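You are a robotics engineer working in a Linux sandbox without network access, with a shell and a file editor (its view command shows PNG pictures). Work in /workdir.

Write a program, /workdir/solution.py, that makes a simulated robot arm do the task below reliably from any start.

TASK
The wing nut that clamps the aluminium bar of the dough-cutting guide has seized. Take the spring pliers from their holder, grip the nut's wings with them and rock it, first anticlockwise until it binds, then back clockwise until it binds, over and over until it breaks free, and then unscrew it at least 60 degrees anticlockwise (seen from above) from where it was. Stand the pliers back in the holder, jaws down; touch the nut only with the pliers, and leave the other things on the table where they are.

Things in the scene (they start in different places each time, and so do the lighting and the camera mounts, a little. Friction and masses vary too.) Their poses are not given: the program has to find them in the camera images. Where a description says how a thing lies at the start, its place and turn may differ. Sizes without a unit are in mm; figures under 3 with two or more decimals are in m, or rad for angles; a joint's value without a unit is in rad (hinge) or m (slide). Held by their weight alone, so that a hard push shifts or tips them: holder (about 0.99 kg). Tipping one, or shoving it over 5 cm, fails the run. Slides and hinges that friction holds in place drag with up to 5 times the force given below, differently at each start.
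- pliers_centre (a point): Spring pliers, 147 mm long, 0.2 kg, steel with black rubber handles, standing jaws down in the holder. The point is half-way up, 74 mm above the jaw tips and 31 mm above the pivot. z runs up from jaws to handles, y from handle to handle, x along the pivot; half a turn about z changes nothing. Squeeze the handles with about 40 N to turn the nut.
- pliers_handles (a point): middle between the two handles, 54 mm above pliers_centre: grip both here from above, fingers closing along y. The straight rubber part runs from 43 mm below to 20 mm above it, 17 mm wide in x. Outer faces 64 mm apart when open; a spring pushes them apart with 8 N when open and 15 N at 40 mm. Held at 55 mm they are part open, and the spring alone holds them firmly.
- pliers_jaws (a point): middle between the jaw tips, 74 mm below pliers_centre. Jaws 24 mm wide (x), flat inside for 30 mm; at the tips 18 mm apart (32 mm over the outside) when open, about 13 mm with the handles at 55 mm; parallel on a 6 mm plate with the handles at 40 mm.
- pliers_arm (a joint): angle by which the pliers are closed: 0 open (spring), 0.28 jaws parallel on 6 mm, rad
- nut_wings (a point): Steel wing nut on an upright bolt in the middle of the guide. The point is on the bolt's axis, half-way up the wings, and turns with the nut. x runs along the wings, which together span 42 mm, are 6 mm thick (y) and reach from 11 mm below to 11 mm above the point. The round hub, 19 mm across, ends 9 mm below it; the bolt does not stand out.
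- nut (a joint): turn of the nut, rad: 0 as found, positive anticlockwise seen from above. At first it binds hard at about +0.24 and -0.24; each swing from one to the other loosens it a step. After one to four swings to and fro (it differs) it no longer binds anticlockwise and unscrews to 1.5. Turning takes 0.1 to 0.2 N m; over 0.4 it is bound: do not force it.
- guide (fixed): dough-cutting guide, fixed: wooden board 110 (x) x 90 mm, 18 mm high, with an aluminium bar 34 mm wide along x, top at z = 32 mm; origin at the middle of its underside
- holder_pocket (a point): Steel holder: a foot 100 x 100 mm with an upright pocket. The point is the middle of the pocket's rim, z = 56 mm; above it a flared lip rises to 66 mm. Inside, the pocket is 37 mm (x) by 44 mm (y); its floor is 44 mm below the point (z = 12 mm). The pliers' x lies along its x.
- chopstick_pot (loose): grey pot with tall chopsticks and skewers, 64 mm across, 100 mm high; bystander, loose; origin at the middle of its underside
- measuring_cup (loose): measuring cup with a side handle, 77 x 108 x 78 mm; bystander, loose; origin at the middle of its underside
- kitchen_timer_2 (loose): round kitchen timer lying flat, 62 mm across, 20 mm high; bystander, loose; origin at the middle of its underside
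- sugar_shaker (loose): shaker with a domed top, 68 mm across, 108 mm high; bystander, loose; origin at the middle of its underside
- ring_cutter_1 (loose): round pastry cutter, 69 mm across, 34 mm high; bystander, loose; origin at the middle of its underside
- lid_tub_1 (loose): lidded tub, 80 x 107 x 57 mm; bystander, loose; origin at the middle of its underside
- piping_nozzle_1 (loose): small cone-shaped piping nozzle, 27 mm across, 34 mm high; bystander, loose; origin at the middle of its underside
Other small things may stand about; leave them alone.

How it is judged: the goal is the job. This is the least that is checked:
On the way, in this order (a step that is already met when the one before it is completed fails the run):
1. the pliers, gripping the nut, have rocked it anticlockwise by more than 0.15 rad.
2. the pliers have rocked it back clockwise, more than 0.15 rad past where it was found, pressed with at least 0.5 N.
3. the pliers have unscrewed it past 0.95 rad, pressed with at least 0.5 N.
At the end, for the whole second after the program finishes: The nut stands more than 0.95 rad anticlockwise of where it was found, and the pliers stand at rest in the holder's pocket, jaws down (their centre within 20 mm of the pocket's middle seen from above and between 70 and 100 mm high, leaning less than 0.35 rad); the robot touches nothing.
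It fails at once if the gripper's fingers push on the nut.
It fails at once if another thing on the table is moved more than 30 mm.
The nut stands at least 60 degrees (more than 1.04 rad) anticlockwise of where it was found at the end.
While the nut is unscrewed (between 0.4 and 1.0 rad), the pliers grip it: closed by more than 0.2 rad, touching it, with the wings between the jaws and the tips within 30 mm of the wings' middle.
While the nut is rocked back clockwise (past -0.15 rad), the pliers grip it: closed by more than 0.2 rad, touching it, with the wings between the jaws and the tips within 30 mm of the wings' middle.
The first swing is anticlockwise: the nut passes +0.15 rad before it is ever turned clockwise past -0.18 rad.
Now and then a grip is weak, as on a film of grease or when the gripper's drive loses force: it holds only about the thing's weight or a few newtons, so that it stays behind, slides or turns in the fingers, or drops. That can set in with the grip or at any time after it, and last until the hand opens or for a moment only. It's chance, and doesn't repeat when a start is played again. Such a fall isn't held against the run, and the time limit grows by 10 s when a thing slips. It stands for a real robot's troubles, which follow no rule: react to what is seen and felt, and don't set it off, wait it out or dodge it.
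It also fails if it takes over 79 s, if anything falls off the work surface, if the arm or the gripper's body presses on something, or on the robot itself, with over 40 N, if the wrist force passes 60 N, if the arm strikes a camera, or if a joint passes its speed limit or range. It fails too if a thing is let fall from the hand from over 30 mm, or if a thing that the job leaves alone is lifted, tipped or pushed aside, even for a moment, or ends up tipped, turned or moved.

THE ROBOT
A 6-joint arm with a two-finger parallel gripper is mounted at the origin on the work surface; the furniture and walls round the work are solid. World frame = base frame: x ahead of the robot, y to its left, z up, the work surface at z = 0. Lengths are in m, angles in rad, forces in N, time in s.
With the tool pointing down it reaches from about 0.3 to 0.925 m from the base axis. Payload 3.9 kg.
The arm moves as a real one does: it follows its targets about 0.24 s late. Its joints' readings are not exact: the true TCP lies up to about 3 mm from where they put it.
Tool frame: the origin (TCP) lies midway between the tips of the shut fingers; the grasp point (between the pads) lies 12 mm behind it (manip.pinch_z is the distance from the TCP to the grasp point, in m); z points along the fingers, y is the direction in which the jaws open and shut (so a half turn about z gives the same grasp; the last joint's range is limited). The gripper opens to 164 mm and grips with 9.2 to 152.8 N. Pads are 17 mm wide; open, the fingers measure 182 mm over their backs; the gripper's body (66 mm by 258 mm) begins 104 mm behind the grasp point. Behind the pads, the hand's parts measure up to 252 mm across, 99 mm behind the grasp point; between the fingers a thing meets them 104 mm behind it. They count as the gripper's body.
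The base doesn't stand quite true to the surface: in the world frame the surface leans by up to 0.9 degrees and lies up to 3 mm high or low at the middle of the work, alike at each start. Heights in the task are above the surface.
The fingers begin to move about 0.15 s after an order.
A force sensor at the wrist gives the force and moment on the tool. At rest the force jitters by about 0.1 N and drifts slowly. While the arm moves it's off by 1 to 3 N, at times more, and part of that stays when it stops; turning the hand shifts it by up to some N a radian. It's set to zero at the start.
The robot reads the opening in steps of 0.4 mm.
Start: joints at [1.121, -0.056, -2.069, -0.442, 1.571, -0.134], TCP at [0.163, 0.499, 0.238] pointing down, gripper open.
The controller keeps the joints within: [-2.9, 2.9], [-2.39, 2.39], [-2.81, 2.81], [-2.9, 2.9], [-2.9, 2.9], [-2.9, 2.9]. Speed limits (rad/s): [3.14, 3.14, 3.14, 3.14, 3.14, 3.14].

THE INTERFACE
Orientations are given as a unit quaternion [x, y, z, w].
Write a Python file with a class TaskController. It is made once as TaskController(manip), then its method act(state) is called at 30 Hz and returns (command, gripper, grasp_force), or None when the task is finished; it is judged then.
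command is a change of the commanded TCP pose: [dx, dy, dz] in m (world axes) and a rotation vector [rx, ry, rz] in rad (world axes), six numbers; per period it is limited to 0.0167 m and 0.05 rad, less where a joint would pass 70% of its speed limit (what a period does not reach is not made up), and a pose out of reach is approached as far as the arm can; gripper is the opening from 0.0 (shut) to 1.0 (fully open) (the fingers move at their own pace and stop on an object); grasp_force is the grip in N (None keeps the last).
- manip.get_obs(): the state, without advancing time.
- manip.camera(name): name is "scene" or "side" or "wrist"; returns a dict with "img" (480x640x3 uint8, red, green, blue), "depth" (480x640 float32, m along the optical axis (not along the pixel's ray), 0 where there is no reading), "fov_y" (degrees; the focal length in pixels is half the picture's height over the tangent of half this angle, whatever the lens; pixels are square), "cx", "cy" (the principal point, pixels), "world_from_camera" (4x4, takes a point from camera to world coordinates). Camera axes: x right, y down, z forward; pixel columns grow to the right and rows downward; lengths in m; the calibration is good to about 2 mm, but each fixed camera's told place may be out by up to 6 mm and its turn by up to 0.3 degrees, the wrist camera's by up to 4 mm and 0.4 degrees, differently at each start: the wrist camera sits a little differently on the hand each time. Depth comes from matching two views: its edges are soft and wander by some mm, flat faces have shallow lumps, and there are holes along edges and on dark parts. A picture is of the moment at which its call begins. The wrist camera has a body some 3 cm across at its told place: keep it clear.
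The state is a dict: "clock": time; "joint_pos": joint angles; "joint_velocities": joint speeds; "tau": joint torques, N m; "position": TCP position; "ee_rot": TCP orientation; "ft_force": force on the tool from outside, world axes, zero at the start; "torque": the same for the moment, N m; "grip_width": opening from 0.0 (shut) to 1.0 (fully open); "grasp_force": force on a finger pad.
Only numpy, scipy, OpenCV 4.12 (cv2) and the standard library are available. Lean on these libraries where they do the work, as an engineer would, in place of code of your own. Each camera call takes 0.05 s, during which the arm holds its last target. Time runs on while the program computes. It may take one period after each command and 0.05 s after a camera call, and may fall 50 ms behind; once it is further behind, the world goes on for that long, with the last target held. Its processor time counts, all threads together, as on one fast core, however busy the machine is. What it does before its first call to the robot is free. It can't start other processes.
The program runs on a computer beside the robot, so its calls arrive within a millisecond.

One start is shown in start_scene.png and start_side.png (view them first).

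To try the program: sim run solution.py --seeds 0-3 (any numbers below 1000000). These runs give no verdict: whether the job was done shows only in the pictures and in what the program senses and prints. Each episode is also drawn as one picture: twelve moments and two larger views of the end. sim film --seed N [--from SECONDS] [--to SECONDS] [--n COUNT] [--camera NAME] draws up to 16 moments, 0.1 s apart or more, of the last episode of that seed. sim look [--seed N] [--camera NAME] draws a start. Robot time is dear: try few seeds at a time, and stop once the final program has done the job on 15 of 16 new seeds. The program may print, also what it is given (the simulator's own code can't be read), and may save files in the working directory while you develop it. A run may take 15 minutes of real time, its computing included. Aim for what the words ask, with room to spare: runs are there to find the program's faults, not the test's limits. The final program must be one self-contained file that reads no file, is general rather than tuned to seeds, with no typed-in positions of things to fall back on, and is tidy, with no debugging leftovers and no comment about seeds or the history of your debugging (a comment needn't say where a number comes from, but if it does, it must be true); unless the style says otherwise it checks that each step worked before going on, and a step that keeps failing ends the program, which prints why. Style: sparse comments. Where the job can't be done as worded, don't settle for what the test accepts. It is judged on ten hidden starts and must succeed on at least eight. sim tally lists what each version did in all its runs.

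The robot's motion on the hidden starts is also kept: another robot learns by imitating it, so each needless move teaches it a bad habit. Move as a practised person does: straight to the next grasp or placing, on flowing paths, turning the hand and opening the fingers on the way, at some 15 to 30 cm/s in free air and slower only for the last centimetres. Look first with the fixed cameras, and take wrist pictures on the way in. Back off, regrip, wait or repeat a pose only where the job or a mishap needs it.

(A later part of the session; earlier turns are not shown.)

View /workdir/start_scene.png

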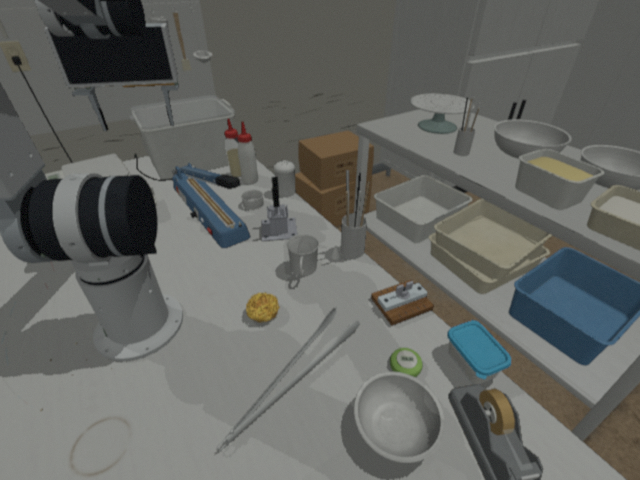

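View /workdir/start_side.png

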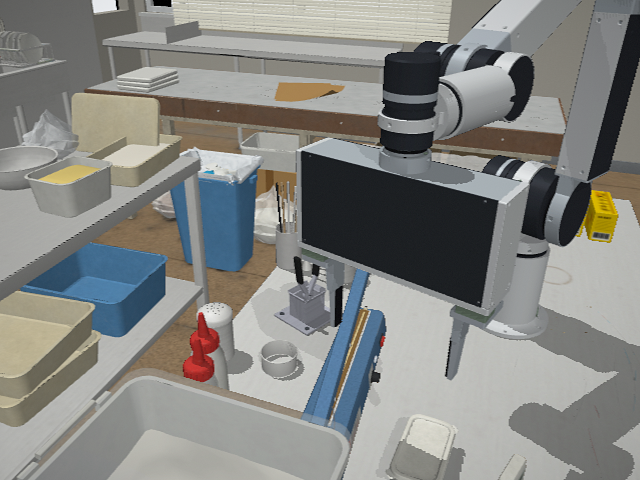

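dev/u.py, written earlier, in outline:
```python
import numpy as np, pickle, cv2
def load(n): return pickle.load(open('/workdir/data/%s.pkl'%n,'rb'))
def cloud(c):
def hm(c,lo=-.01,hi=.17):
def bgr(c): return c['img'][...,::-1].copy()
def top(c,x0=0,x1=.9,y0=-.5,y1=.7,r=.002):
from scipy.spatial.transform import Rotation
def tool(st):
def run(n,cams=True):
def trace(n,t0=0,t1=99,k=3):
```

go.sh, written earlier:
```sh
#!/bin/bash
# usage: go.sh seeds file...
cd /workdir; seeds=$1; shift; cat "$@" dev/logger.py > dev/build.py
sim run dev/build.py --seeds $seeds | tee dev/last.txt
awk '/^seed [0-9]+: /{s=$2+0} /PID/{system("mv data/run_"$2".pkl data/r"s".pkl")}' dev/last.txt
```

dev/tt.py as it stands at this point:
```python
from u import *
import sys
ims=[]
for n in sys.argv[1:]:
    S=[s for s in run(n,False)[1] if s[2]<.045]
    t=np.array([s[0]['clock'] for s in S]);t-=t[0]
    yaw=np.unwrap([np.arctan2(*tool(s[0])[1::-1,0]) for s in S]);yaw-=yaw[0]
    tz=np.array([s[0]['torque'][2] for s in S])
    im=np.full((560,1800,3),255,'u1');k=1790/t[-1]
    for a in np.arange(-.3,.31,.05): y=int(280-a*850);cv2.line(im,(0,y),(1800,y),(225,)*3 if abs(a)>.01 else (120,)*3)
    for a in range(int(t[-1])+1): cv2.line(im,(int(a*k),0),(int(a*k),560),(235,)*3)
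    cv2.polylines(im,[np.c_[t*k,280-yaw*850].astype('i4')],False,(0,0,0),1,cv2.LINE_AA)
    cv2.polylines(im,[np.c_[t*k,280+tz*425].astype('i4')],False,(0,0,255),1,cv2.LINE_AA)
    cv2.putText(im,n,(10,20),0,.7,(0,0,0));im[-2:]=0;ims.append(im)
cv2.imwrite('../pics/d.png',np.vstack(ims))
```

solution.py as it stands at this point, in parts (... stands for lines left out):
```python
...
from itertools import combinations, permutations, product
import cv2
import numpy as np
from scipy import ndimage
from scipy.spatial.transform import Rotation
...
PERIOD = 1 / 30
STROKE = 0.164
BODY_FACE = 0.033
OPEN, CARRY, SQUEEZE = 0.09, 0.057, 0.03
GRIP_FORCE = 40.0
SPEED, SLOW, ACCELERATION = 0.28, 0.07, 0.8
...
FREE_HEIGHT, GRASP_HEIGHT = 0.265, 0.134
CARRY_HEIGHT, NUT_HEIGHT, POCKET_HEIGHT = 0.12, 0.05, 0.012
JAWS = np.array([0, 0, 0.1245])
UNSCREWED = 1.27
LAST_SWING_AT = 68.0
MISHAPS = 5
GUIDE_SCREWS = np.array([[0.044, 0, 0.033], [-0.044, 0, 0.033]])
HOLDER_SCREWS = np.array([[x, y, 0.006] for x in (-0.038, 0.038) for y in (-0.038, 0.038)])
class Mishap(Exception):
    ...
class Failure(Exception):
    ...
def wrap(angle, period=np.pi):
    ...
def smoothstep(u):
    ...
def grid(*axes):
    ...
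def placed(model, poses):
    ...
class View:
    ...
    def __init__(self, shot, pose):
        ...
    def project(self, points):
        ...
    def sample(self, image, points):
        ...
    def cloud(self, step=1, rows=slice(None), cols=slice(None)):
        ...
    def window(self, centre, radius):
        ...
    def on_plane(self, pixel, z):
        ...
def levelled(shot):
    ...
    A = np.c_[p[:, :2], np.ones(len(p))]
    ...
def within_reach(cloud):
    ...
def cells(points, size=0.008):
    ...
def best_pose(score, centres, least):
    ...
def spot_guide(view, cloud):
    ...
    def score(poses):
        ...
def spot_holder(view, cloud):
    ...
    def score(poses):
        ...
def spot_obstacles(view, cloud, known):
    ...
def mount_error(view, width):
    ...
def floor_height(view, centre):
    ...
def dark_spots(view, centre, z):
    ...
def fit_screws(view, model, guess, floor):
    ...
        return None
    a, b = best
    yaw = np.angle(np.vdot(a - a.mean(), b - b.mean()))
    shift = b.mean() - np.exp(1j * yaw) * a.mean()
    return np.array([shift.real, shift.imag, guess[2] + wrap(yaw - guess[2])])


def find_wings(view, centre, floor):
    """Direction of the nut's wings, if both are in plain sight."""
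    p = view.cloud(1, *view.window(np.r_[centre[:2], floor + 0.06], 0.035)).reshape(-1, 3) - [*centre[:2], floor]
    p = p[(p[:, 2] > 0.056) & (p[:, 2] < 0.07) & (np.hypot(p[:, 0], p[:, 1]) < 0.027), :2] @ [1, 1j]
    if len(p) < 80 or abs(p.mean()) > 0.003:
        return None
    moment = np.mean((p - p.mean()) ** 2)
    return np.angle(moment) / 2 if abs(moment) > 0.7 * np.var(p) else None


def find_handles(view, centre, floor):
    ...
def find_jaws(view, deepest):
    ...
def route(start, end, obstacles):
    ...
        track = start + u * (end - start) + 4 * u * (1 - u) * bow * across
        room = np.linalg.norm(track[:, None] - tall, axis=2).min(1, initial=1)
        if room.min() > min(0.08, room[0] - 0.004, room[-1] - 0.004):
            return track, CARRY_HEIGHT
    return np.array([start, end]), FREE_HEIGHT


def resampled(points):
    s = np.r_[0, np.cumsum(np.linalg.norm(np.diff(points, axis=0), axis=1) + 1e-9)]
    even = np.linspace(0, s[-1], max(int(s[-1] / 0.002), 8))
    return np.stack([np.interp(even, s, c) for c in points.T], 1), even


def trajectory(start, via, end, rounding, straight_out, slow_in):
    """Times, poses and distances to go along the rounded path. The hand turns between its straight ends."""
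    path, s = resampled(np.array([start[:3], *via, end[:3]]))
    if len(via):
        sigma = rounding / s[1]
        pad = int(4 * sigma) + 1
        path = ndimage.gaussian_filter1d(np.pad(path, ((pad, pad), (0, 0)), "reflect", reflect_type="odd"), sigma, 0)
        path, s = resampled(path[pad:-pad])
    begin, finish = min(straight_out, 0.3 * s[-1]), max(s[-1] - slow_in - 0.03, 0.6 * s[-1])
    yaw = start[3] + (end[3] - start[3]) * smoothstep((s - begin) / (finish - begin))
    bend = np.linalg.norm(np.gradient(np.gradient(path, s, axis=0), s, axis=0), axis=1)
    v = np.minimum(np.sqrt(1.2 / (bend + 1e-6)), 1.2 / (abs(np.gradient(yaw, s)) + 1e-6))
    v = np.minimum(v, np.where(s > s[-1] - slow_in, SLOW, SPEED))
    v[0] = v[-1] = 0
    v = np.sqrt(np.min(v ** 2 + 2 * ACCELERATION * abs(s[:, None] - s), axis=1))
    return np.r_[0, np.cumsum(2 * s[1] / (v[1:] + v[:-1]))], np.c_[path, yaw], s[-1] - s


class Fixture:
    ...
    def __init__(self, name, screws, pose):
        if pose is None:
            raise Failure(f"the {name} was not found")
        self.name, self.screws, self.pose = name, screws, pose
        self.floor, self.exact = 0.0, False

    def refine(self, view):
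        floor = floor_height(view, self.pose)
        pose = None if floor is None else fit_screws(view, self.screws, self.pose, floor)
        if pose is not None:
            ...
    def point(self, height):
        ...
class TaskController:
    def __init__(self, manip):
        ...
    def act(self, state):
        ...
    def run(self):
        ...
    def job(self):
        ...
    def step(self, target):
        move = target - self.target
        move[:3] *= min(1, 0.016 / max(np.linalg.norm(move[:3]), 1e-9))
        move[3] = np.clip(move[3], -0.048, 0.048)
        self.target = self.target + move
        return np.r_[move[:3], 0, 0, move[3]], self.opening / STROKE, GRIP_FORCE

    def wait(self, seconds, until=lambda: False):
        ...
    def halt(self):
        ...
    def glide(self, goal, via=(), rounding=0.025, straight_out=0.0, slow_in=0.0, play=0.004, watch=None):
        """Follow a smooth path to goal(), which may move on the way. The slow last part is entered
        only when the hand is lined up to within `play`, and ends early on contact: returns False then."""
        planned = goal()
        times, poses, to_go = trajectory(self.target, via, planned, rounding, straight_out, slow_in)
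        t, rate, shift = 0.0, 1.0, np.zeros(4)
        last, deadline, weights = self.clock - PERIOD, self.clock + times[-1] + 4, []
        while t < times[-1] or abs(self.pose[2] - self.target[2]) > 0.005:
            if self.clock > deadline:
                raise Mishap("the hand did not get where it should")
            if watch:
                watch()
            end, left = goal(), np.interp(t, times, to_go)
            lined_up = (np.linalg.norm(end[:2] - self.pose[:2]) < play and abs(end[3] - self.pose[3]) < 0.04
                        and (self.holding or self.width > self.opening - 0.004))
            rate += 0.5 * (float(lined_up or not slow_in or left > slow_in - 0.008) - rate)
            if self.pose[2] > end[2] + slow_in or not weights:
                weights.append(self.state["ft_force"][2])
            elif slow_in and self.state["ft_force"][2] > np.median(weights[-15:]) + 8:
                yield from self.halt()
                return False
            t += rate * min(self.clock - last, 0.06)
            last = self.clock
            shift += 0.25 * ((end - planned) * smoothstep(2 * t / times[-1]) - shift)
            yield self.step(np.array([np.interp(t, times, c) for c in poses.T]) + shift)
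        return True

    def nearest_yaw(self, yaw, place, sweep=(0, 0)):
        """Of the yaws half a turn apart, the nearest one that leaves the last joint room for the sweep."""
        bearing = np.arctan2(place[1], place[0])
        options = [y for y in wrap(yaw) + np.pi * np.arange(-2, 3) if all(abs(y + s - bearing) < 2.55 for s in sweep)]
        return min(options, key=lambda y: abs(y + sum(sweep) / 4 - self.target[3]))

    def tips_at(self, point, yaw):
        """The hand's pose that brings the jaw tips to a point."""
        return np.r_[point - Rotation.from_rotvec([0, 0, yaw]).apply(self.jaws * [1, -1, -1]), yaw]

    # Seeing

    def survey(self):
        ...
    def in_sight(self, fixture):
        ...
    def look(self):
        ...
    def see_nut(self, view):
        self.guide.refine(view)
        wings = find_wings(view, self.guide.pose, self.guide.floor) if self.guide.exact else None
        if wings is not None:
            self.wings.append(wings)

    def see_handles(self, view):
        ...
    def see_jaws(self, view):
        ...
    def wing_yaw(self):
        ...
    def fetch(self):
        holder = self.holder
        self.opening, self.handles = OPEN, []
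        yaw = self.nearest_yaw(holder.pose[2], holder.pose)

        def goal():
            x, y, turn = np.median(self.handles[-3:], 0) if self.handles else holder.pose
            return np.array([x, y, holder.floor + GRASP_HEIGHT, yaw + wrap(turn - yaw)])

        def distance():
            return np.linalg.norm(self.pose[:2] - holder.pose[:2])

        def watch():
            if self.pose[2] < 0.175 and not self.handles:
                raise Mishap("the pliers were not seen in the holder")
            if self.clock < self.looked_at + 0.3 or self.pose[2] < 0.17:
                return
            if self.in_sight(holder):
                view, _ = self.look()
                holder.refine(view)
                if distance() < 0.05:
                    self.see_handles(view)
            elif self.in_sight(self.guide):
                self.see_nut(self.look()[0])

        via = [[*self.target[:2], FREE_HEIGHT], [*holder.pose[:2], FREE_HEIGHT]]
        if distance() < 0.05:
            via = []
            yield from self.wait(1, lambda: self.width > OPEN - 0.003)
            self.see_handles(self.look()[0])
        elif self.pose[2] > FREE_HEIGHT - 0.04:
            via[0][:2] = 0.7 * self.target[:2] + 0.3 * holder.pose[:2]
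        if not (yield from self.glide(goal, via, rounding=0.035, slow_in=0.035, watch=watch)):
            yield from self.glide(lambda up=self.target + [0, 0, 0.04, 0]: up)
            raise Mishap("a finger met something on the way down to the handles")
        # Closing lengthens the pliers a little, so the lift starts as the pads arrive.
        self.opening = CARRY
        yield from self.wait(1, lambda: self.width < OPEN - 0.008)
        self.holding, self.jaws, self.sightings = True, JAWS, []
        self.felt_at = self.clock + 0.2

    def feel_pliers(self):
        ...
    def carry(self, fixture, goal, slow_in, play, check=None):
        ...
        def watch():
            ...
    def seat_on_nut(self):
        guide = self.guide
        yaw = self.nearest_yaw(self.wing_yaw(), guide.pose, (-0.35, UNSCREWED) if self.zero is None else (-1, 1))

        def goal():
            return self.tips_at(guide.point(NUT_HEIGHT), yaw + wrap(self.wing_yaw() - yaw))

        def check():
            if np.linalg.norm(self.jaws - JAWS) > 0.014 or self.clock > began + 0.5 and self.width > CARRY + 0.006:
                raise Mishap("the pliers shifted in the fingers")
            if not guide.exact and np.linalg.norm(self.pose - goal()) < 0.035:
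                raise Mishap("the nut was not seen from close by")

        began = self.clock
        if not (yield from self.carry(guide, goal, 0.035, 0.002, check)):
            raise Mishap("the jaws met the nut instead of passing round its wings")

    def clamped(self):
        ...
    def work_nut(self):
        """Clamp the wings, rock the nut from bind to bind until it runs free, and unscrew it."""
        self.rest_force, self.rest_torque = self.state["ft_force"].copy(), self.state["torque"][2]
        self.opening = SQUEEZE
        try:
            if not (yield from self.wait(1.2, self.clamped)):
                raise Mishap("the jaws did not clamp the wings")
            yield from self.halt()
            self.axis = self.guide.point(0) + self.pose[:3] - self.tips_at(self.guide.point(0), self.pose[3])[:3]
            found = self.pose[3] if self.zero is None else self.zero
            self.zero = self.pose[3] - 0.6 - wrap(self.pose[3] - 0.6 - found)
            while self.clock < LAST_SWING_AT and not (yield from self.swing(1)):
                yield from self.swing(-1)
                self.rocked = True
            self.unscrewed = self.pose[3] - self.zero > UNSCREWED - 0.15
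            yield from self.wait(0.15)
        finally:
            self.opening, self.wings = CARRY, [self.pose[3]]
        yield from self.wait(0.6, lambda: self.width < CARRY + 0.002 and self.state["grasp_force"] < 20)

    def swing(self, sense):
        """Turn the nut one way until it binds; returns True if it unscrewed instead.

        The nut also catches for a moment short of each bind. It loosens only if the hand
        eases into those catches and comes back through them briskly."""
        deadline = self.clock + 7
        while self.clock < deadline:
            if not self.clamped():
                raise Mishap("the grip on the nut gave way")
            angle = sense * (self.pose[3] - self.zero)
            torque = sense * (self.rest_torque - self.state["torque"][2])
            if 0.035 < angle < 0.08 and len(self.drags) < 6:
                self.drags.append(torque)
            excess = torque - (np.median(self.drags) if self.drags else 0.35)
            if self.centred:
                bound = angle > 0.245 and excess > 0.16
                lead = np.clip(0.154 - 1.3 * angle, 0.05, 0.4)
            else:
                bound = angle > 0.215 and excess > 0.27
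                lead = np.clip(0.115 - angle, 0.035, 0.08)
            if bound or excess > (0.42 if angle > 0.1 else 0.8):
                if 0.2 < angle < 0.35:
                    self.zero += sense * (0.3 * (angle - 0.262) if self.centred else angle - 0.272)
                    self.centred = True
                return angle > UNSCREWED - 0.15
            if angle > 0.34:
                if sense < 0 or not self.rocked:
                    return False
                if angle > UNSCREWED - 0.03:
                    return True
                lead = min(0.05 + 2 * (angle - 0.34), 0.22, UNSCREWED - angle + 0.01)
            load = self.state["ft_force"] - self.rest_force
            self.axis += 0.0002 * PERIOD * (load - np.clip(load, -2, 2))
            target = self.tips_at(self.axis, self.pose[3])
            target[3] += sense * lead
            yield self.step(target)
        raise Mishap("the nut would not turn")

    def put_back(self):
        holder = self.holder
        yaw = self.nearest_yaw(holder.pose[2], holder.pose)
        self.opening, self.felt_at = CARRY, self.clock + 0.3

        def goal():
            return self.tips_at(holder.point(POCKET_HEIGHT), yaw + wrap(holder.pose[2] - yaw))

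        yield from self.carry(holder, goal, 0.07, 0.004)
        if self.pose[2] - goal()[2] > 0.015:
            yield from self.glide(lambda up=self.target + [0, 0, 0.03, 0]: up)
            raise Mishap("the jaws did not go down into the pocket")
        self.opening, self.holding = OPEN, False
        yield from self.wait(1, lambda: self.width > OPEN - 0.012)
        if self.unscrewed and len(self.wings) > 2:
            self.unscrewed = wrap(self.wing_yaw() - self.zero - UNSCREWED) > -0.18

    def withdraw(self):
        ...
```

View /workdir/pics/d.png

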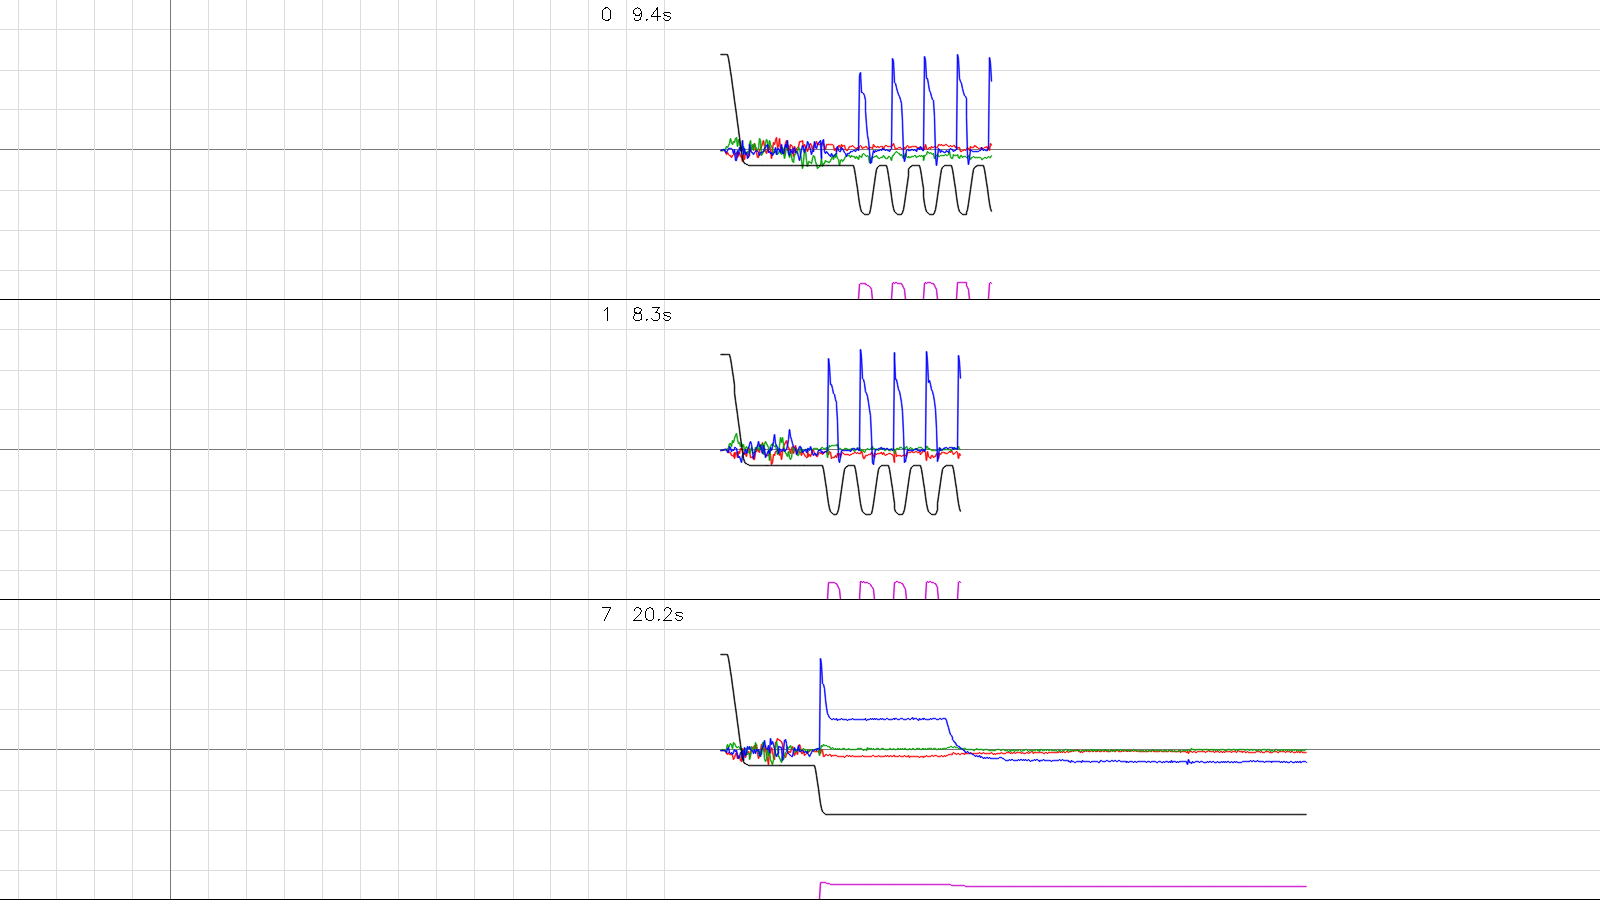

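```bash
cd /workdir; python3 - <<'E'
s=open('solution.py').read()
def rep(a,b):
    global s
    assert s.count(a)==1,a
    s=s.replace(a,b)
rep('''    """Times, poses and distances to go along the rounded path. The hand turns between its straight ends."""''','''    """Times along the rounded path, and for each the pose, the distance to go and the share of the turn made."""''')
rep('''    yaw = start[3] + (end[3] - start[3]) * smoothstep((s - begin) / (finish - begin))
''','''    share = smoothstep((s - begin) / (finish - begin))
    yaw = start[3] + (end[3] - start[3]) * share
''')
rep("np.c_[path, yaw], s[-1] - s\n","np.c_[path, yaw, s[-1] - s, share]\n")
a=s.index("        times, poses, to_go = "); b=s.index("    def nearest_yaw")
s=s[:a]+'''        times, table = trajectory(self.target, via, planned, rounding, straight_out, slow_in)
        gated = slow_in and table[0, 4] > slow_in + 0.03
        t, rate, shift, to_go = 0.0, 1.0, np.zeros(4), table[0, 4]
        last, deadline, loads = self.clock - PERIOD, self.clock + times[-1] + 3, []
        while t < times[-1] or abs(self.pose[2] - self.target[2]) > 0.005:
            if self.clock > deadline:
                raise Mishap("the hand did not get where it should")
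            if watch:
                watch()
            end, load = goal(), self.state["ft_force"][2]
            lined_up = (np.linalg.norm(end[:2] - self.pose[:2]) < play and abs(end[3] - self.pose[3]) < 0.04
                        and (self.holding or self.width > self.opening - 0.004))
            rate += 0.5 * (float(lined_up or not gated or not 0.01 < to_go < slow_in - 0.008) - rate)
            if to_go >= slow_in or not loads:
                loads.append(load)
            elif load > np.median(loads[-15:]) + 8:
                yield from self.halt()
                return False
            t += rate * min(self.clock - last, 0.06)
            last = self.clock
            *pose, to_go, share = (np.interp(t, times, column) for column in table.T)
            shift += 0.25 * ((end - planned) * share - shift)
            yield self.step(pose + shift)
        return True

'''+s[b:]
open('solution.py','w').write(s)
E
dev/go.sh 0,1,7 solution.py; cd dev; python3 -c "
from u import *
plot([0,1,7])"
```

View /workdir/pics/d.png

```text
seed 0: ran (38.22 s)
  peaks (forces smoothed over 0.04 s; joint_speed as a share of its limit): {'wrist_N': 12.91, 'joint_speed': 0.41}
  printed:
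    PID 2227
    4.7 fetched [ 0.483  -0.2537  2.5697] True [[0.0012, -0.0001, 0.0252], [0.0009, -0.0007, 0.0182]]
    8.3 seated [0.4918 0.1923 0.312 ] [-0.06  0.01  0.01  0.01  0.06] [ 0.0002 -0.0013  0.124 ] 7
    31.5 worked 15 [0.27, -0.26, 0.26] [-0.26, 1.25] drag 0.18 zero-bar 0.018
    36.1 put back [ 0.     -0.0013  0.1243] wings [1.27 1.32 1.23]
    36.9 stands [-0.0005 -0.0006 -0.0017]
    Done: the nut is unscrewed and the pliers stand in the holder.
seed 1: ran (28.6 s)
  peaks (forces smoothed over 0.04 s; joint_speed as a share of its limit): {'wrist_N': 16.53, 'joint_speed': 0.53}
  printed:
    PID 2229
    3.6 fetched [0.46   0.0874 0.0423] True [[-0.0008, 0.0007, -0.0108], [-0.0006, 0.0005, -0.009]]
    7.0 seated [ 0.4968 -0.3002  2.9865] [-0.01  0.01 -0.06] [0.0005 0.0001 0.1244] 6
    22.2 worked 9 [0.27, -0.26, 0.26] [-0.26, 1.25] drag 0.19 zero-bar 0.003
    26.5 put back [0.0008 0.0001 0.1249] wings [1.27 1.27]
    27.2 stands [-0.0009 -0.0038  0.0119]
    Done: the nut is unscrewed and the pliers stand in the holder.
seed 7: ran (36.98 s)
  peaks (forces smoothed over 0.04 s; joint_speed as a share of its limit): {'wrist_N': 17.96, 'joint_speed': 0.56}
  printed:
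    PID 2226
    3.4 fetched [0.4552 0.1234 2.6577] True [[-0.0046, 0.002, -0.0527], [-0.0035, 0.0003, -0.0424]]
    At 6.4 s: the nut was not seen from close by.
    At 12.5 s: the hand did not get where it should.
    14.0 put back [-0.0021 -0.0017  0.1237] wings False
    14.5 fetched [0.4511 0.124  2.6303] True [[0.0014, -0.0065, 0.0165]]
    17.9 seated [ 0.4943 -0.2691  0.6446] [-0.02  0.03  0.02 -0.03 -0.  ] [-0.0035 -0.0041  0.124 ] 6
    31.0 worked 7 [0.27, -0.27, 0.26] [-0.27, 1.25] drag 0.35 zero-bar 0.017
    34.9 put back [-0.0034 -0.0039  0.1237] wings [1.27]
    35.6 stands [-0.0002  0.0023 -0.0048]
    Done: the nut is unscrewed and the pliers stand in the holder.
seed 0 drawn, picture: /workdir/pics/film_47_0.png
seed 1 drawn, picture: /workdir/pics/film_47_1.png
seed 7 drawn, picture: /workdir/pics/film_47_7.png
3 run
```

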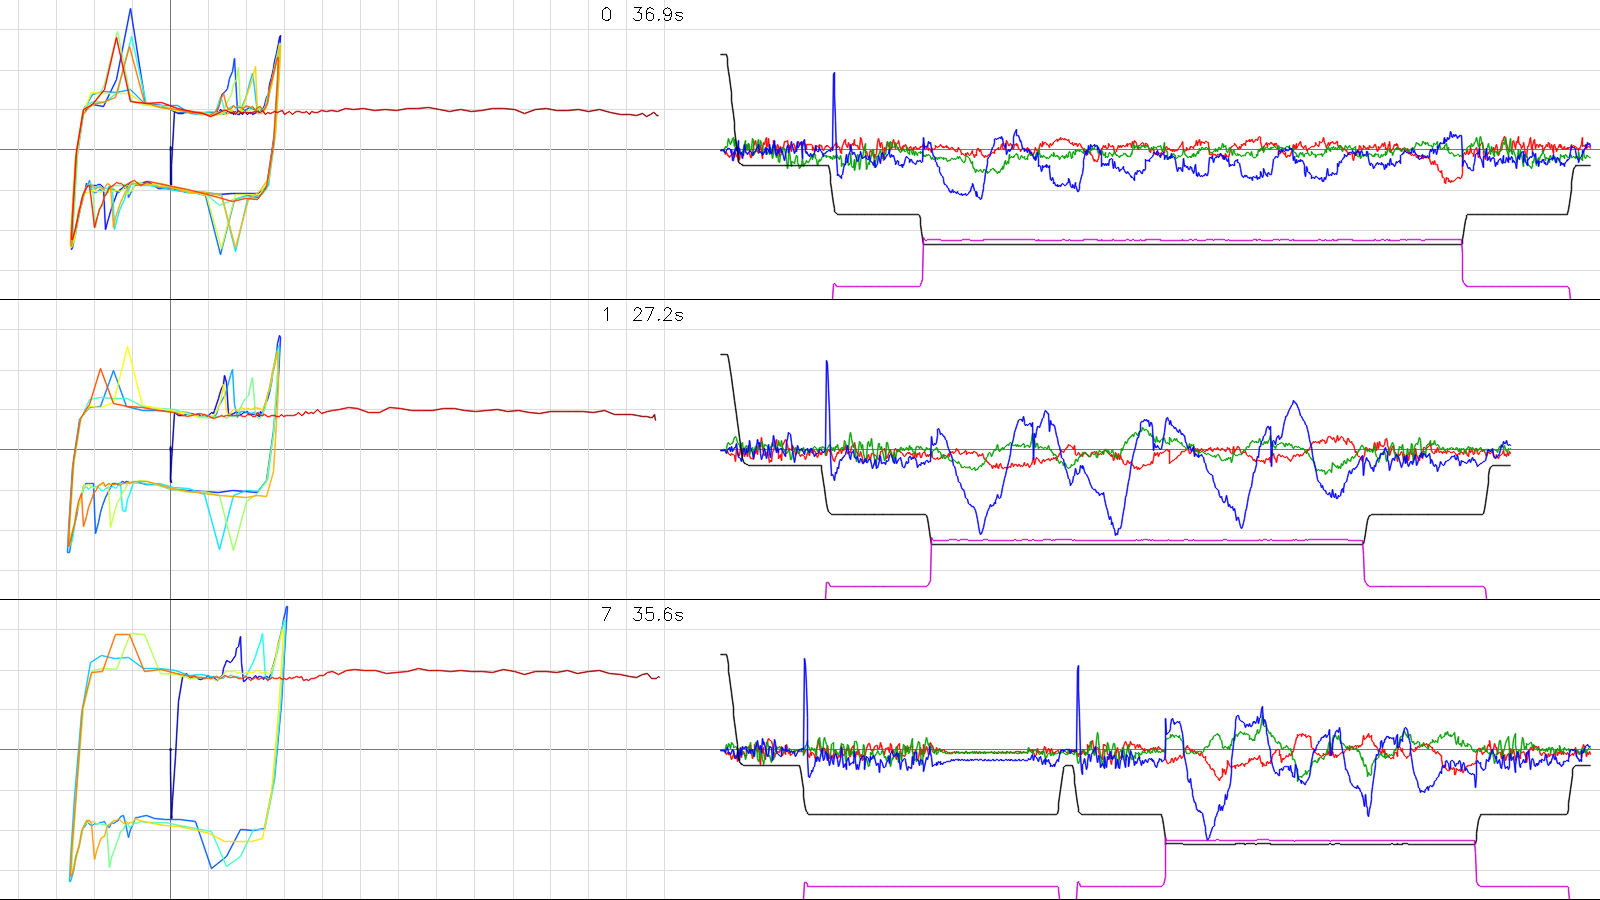

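```bash
cd /workdir/dev; python3 -c "
import sys; sys.path.insert(0,'..')
from u import *
import solution as s
trace(7,8.2,9.6,6)
C,S=run(7); ims=[]
for nm,st,c in C[2:]:
    if st['clock']>9: break
    v=s.View(c,c['world_from_camera']); im=bgr(c)
    for ctr,z in (((.452,.124),.006),((.494,-.269),.033)):
        sp=s.dark_spots(v,np.array(ctr),z)
        if len(sp):
            for q in v.project(np.c_[sp,np.full(len(sp),z)].astype('f4'))[0]: cv2.circle(im,tuple(q.round().astype(int).tolist()),7,(0,0,255),1)
    cv2.putText(im,'%.1f'%st['clock'],(5,20),0,.7,(0,0,255)); ims.append(im[:320])
print(len(ims)); ims=ims[:15]
cv2.imwrite('../pics/d.png',np.vstack([np.hstack(ims[k:k+3]) for k in range(0,len(ims)-2,3)]))
"
```

View /workdir/pics/d.png

```text
8.25 c 442.7 99.6 240.6 -0.498 p 426.2 31.6 244.6 -0.309 F -0.9 -2.9 -2.0 T -0.18 0.09 0.01 w 57 57.3 g 8.9
8.50 c 450.8 119.7 211.4 -0.510 p 441.5 87.1 239.6 -0.456 F 0.1 1.7 -1.9 T 0.20 -0.06 -0.00 w 57 57.3 g 8.9
8.70 c 451.4 120.9 196.4 -0.512 p 449.6 108.5 222.1 -0.488 F 0.8 -0.2 -3.4 T 0.09 -0.06 -0.00 w 57 57.3 g 8.9
8.95 c 451.9 121.2 194.9 -0.511 p 451.4 115.4 201.9 -0.496 F -0.1 -0.4 -2.3 T -0.01 0.01 -0.01 w 57 57.3 g 8.9
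9.15 c 451.9 121.3 194.9 -0.511 p 451.8 116.5 197.0 -0.497 F 0.1 -0.5 -2.5 T -0.02 0.01 -0.00 w 57 57.3 g 8.9
9.35 c 452.0 121.3 194.9 -0.511 p 451.9 116.8 195.8 -0.497 F -0.4 -0.6 -2.3 T -0.03 0.02 -0.01 w 57 57.3 g 8.9
9.55 c 452.0 121.3 194.9 -0.511 p 451.9 116.8 195.5 -0.497 F -0.5 -0.5 -2.0 T -0.04 0.01 -0.01 w 57 57.3 g 8.9
17
```

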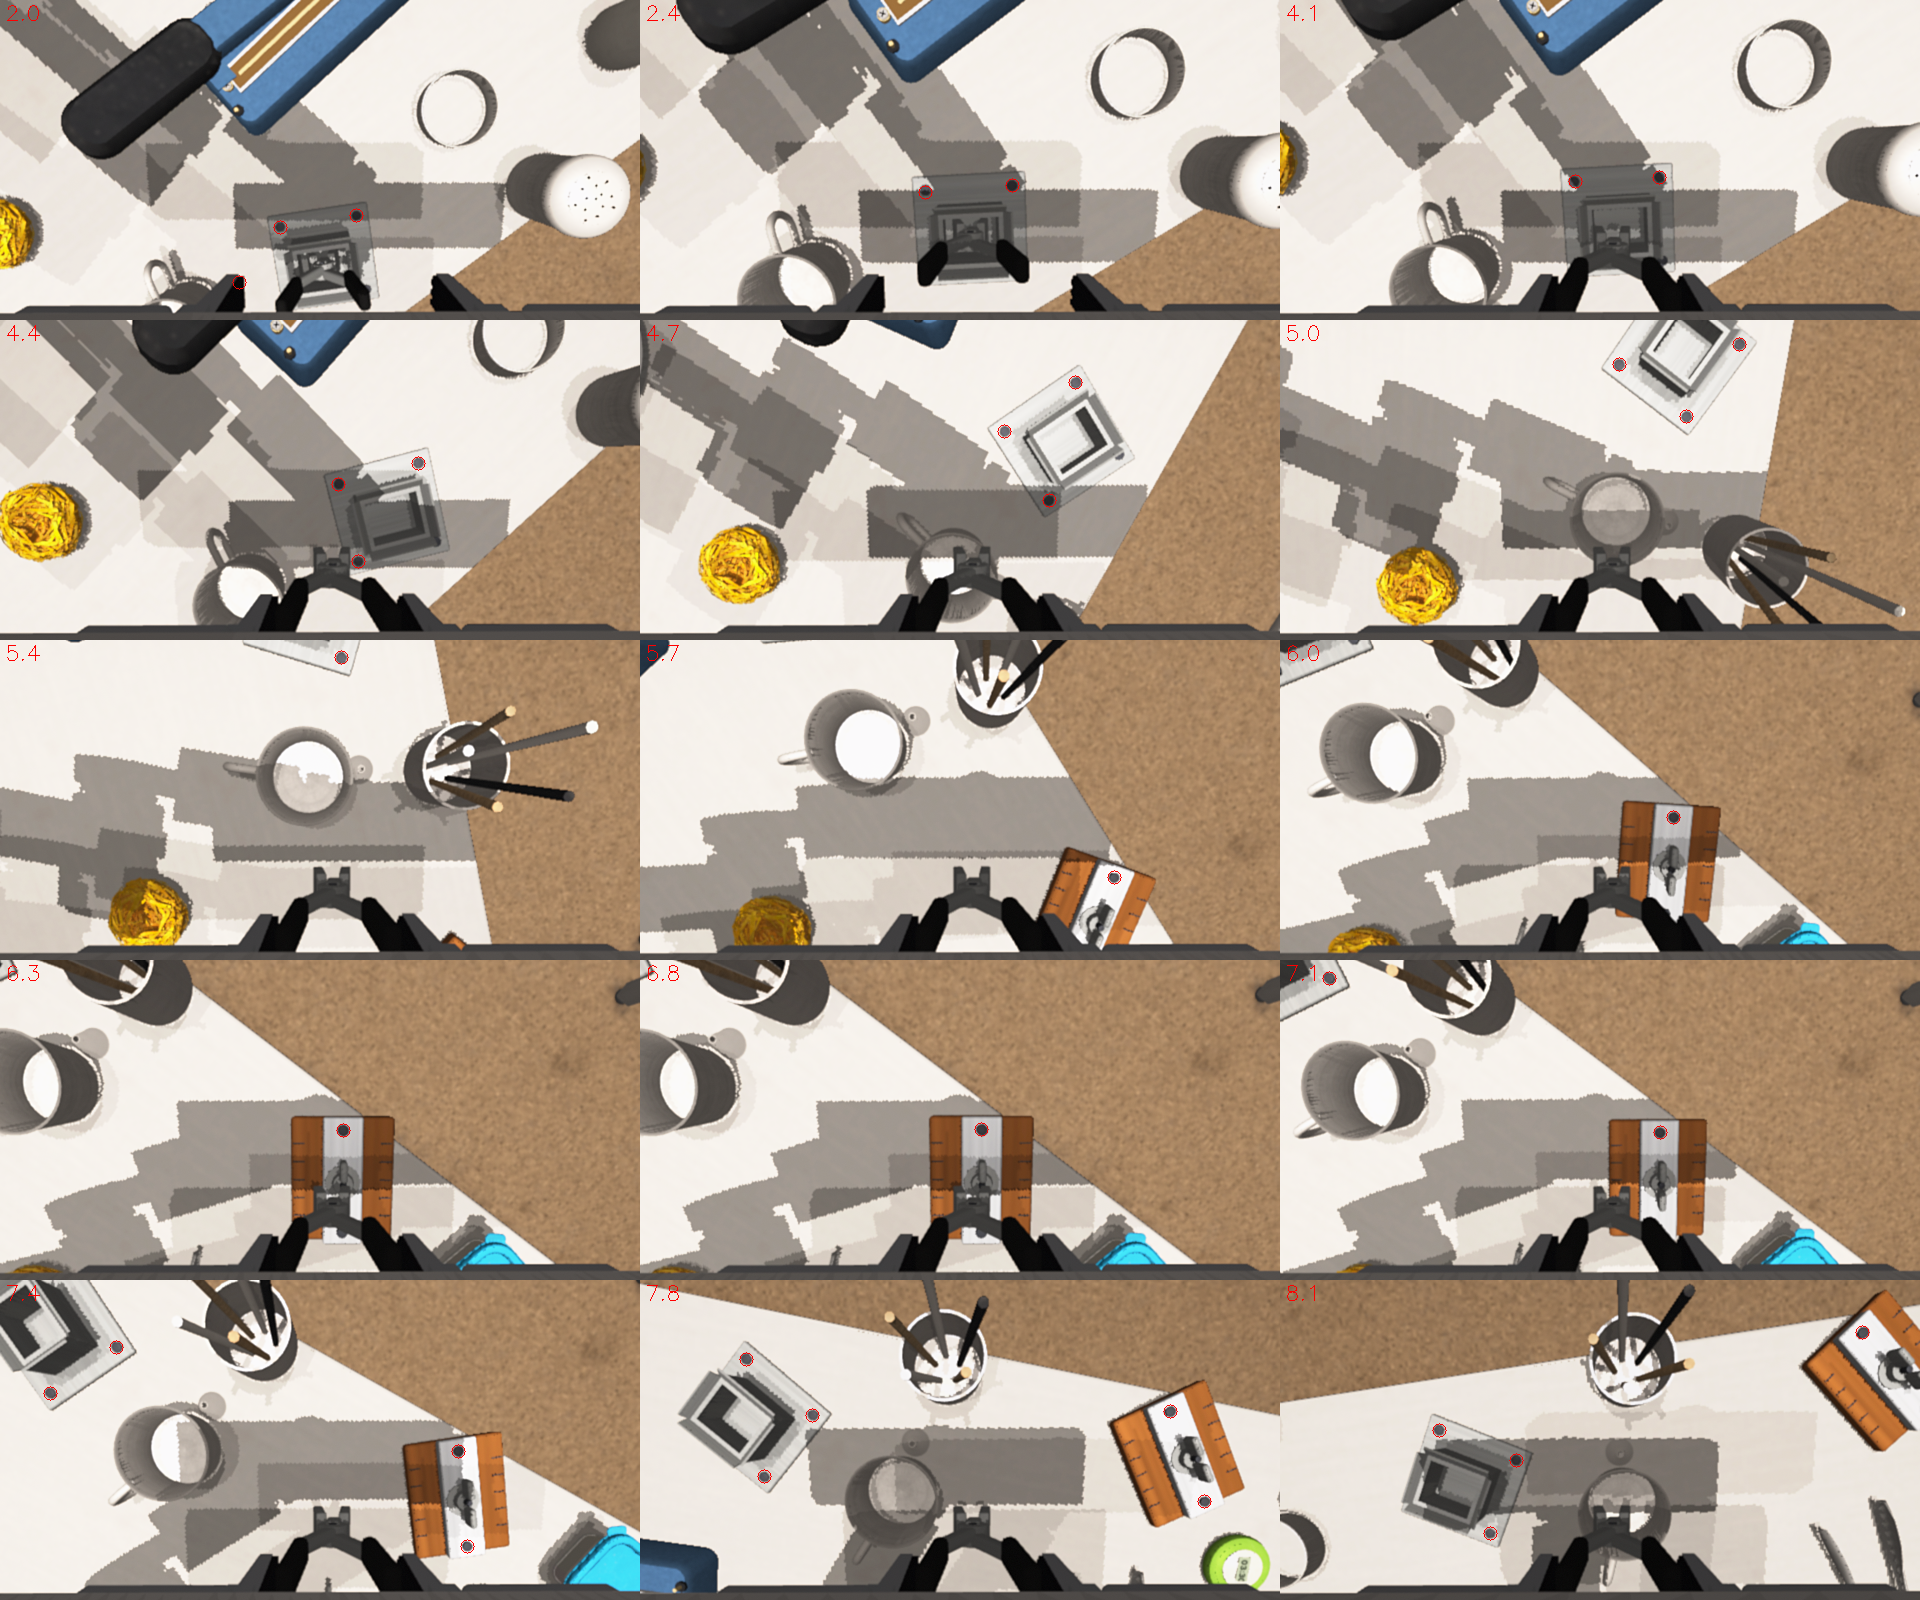

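```bash
cd /workdir; python3 - <<'E'
s=open('solution.py').read()
def rep(a,b):
    global s
    assert s.count(a)==1,a
    s=s.replace(a,b)
rep('''def find_wings(''','''def fit_bar(view, guess, floor):
    """The guide's pose from one screw and the direction of the bar, for when the hand hides the other screw."""
    spots = dark_spots(view, guess, floor + GUIDE_SCREWS[0, 2])
    gaps = np.linalg.norm(placed(GUIDE_SCREWS, guess)[0, :, None, :2] - spots, axis=2)
    p = view.cloud(2, *view.window(np.r_[guess[:2], floor + 0.032], 0.07)).reshape(-1, 3)
    p = p[(abs(p[:, 2] - floor - 0.031) < 0.005) & (np.linalg.norm(p[:, :2] - guess[:2], axis=1) < 0.06), :2]
    if gaps.min(initial=1) > 0.02 or len(p) < 600:
        return None
    screw, spot = np.unravel_index(gaps.argmin(), gaps.shape)
    yaws = guess[2] + np.arange(-0.3, 0.3, 0.005)
    aside = abs((p - spots[spot]) @ [-np.sin(yaws), np.cos(yaws)])
    yaw = yaws[np.argmin((np.clip(aside - 0.015, 0, 0.005) ** 2).sum(0))]
    return np.r_[spots[spot] - GUIDE_SCREWS[screw, 0] * np.array([np.cos(yaw), np.sin(yaw)]), yaw]


def find_wings(''')
rep('''        self.name, self.screws, self.pose = name, screws, pose
        self.floor, self.exact = 0.0, False

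    def refine(self, view):
        floor = floor_height(view, self.pose)
        pose = None if floor is None else fit_screws(view, self.screws, self.pose, floor)
''','''        self.screws, self.pose = screws, pose
        self.floor, self.exact = 0.0, False

    def refine(self, view, second_best=None):
        floor = floor_height(view, self.pose)
        if floor is None:
            return
        pose = fit_screws(view, self.screws, self.pose, floor)
        if pose is None and second_best:
            pose = second_best(view, self.pose, floor)
''')
rep("        self.guide.refine(view)\n","        self.guide.refine(view, fit_bar)\n")
rep('''        move[:3] *= min(1, 0.016 / max(np.linalg.norm(move[:3]), 1e-9))
        move[3] = np.clip(move[3], -0.048, 0.048)
''','''        # Stay inside the controller's limits per period, or the commanded pose would be lost track of.
        length, turn = np.linalg.norm(move[:3]), abs(move[3])
        move /= max(1, length / 0.015, turn / 0.048, (turn + length / np.hypot(*self.pose[:2])) / 0.062)
''')
rep('''            if to_go >= slow_in or not loads:''','''            if rate > 0.1:
                moved_at = self.clock
            elif self.clock > moved_at + 0.5:
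                self.target, moved_at = self.pose.copy(), self.clock
            if to_go >= slow_in or not loads:''')
a=s.index("    def nearest_yaw"); b=s.index("    def tips_at")
s=s[:a]+s[b:]
rep('''def resampled(''','''def grip_yaws(yaw, place, sweep=(0,)):
    """The yaws, half a turn apart, that leave the last joint room for the sweep."""
    options = wrap(yaw) + np.pi * np.arange(-2, 3)
    return options[abs(options[:, None] + sweep - np.arctan2(place[1], place[0])).max(1) < 2.6]


def nearest(options, value):
    return options[np.argmin(abs(options - value))]


def resampled(''')
rep('''        yaw = self.nearest_yaw(holder.pose[2], holder.pose)

        def goal():
            x, y''','''        yaw = min(grip_yaws(holder.pose[2], holder.pose),
                  key=lambda y: 1.2 * abs(y - self.target[3]) + abs(nearest(self.nut_yaws(), y) - y))

        def goal():
            x, y''')
rep("self.nearest_yaw(holder.pose[2], holder.pose)","nearest(grip_yaws(holder.pose[2], holder.pose), self.target[3])")
rep("self.nearest_yaw(self.wing_yaw(), guide.pose, (-0.35, UNSCREWED) if self.zero is None else (-1, 1))","nearest(self.nut_yaws(), self.target[3])")
rep('''    # Steps
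''','''    def nut_yaws(self):
        yaw = self.wing_yaw()
        return grip_yaws(yaw, self.guide.pose, np.array([-0.35, UNSCREWED]) - self.nut_angle(yaw))

    def nut_angle(self, yaw):
        return 0.0 if self.zero is None else 0.6 + wrap(yaw - self.zero - 0.6)

    # Steps
''')
rep('''            self.axis = self.guide.point(0) + self.pose[:3] - self.tips_at(self.guide.point(0), self.pose[3])[:3]
            found = self.pose[3] if self.zero is None else self.zero
            self.zero = self.pose[3] - 0.6 - wrap(self.pose[3] - 0.6 - found)
''','''            self.pivot = self.tips()
            self.zero = self.pose[3] - self.nut_angle(self.pose[3])
''')
rep('''            load = self.state["ft_force"] - self.rest_force
            self.axis += 0.0002 * PERIOD * (load - np.clip(load, -2, 2))
            target = self.tips_at(self.axis, self.pose[3])
''','''            # Turn about the jaws and yield to any load on them.
            self.pivot += 0.05 * (self.tips() - self.pivot)
            give = np.clip(0.00005 * (self.state["ft_force"] - self.rest_force), -0.001, 0.001)
            target = self.tips_at(self.pivot + give, self.pose[3])
''')
rep('''    # Seeing
''','''    def tips(self):
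        return self.pose[:3] - self.tips_at(np.zeros(3), self.pose[3])[:3]

    # Seeing
''')
rep("wrap(self.wing_yaw() - self.zero - UNSCREWED) > -0.18","self.nut_angle(self.wing_yaw()) > UNSCREWED - 0.18")
open('solution.py','w').write(s)
E
cd dev; python3 -c "
import sys; sys.path.insert(0,'..')
from u import *
import solution as s
for n,g in ((7,[.487,-.27,.6446]),(0,[.4849,.181,.3168]),(1,[.4915,-.3039,2.9678]),(5,[.4257,.2142,.9592])):
  for nm,st,c in run(n)[0][2:]:
    if nm!='wrist' or st['position'][2]<.2: continue
    v=s.View(c,c['world_from_camera']); g=np.array(g); uv=v.project(np.array([[*g[:2],.04]],'f4'))[0][0]
    if not(75<uv[0]<570 and 68<uv[1]<267): continue
    z=s.floor_height(v,g); a=s.fit_screws(v,s.GUIDE_SCREWS,g,z); b=s.fit_bar(v,g,z)
    print(n,round(st['clock'],1),b,None if a is None or b is None else (b-a)*1000)
C,_=run(7); R=[]
for t,px in ((5.0,(620,291)),(5.4,(592,86))):
    nm,st,c=min(C,key=lambda c:abs(c[1]['clock']-t)); v=s.View(c,c['world_from_camera']); d=v.R@np.r_[(np.array(px)-v.c)/v.f,1]; R.append((v.t,d))
k=np.linalg.lstsq(np.c_[R[0][1],-R[1][1]],R[1][0]-R[0][0],rcond=None)[0]; print(R[0][0]+k[0]*R[0][1],R[1][0]+k[1]*R[1][1])
"
```

```text
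7 6.0 [ 0.4936 -0.2706  0.6496] None
7 6.3 [ 0.4934 -0.2707  0.6546] None
7 6.8 [ 0.4937 -0.271   0.6646] None
7 7.1 [ 0.4936 -0.2707  0.6546] None
7 7.4 [ 0.4937 -0.2695  0.6446] [-0.1794  0.0917 -4.123 ]
7 7.8 [ 0.4944 -0.2684  0.6396] [-0.2348  0.3125 -8.8837]
7 16.2 [ 0.4942 -0.2683  0.6396] [-0.257   0.3197 -9.3194]
7 16.5 [ 0.4937 -0.2697  0.6446] [-0.1147 -0.0669 -0.3518]
7 16.9 [ 0.4933 -0.2703  0.6446] None
7 31.5 [ 0.4955 -0.2699  0.6346] [0.0961 0.1588 1.6187]
0 1.4 [0.4914 0.1897 0.3318] [-0.1255  0.217   5.5855]
0 2.4 [0.4873 0.1893 0.3268] [-0.0562 -0.2175 -4.2597]
0 6.7 [0.488  0.1891 0.3318] [-0.0227  0.0523  1.2909]
0 7.0 [0.4892 0.1882 0.3168] [  0.1972  -0.501  -12.2241]
0 7.3 [0.4896 0.1888 0.3218] [-0.1252 -0.4476  8.8031]
0 32.0 [0.4935 0.1874 0.3368] [-0.0487  0.3298  7.4498]
0 32.4 [0.4927 0.1871 0.3318] [-0.0114  0.1045  2.3303]
0 32.7 [0.4912 0.1868 0.3268] [ 0.0746 -0.1071 -2.853 ]
1 5.3 [ 0.4966 -0.2977  2.9878] [ 0.081  -0.0388 -0.5915]
1 5.6 [ 0.4959 -0.2983  2.9828] [ 0.0899 -0.3635 -7.8598]
1 5.9 [ 0.4946 -0.2985  2.9828] [-0.3614 -0.1544 -4.7286]
1 22.8 [ 0.4945 -0.3026  2.9828] [-0.094  -0.1082 -2.7602]
1 23.1 None None
5 1.2 [0.4368 0.2263 0.9242] [-0.6765  0.3805 17.4397]
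5 1.4 [0.4366 0.2255 0.9242] [-0.6796  0.3096 16.505 ]
5 1.7 [0.4365 0.2245 0.9192] [-0.5107  0.1156 10.7693]
5 2.3 [0.4358 0.2225 0.9042] [-0.0063 -0.2528 -3.4237]
5 2.5 [0.4349 0.2222 0.9142] [-0.3359  0.0197  6.293 ]
5 7.1 [0.4364 0.2233 0.8942] [  0.3695  -0.5019 -13.6396]
5 7.3 [0.4364 0.224  0.9042] [-0.0302 -0.0792 -0.5718]
5 7.6 [0.4367 0.2245 0.9092] None
[ 0.5544 -0.034   0.2324] [ 0.5534 -0.0346  0.2319]
```

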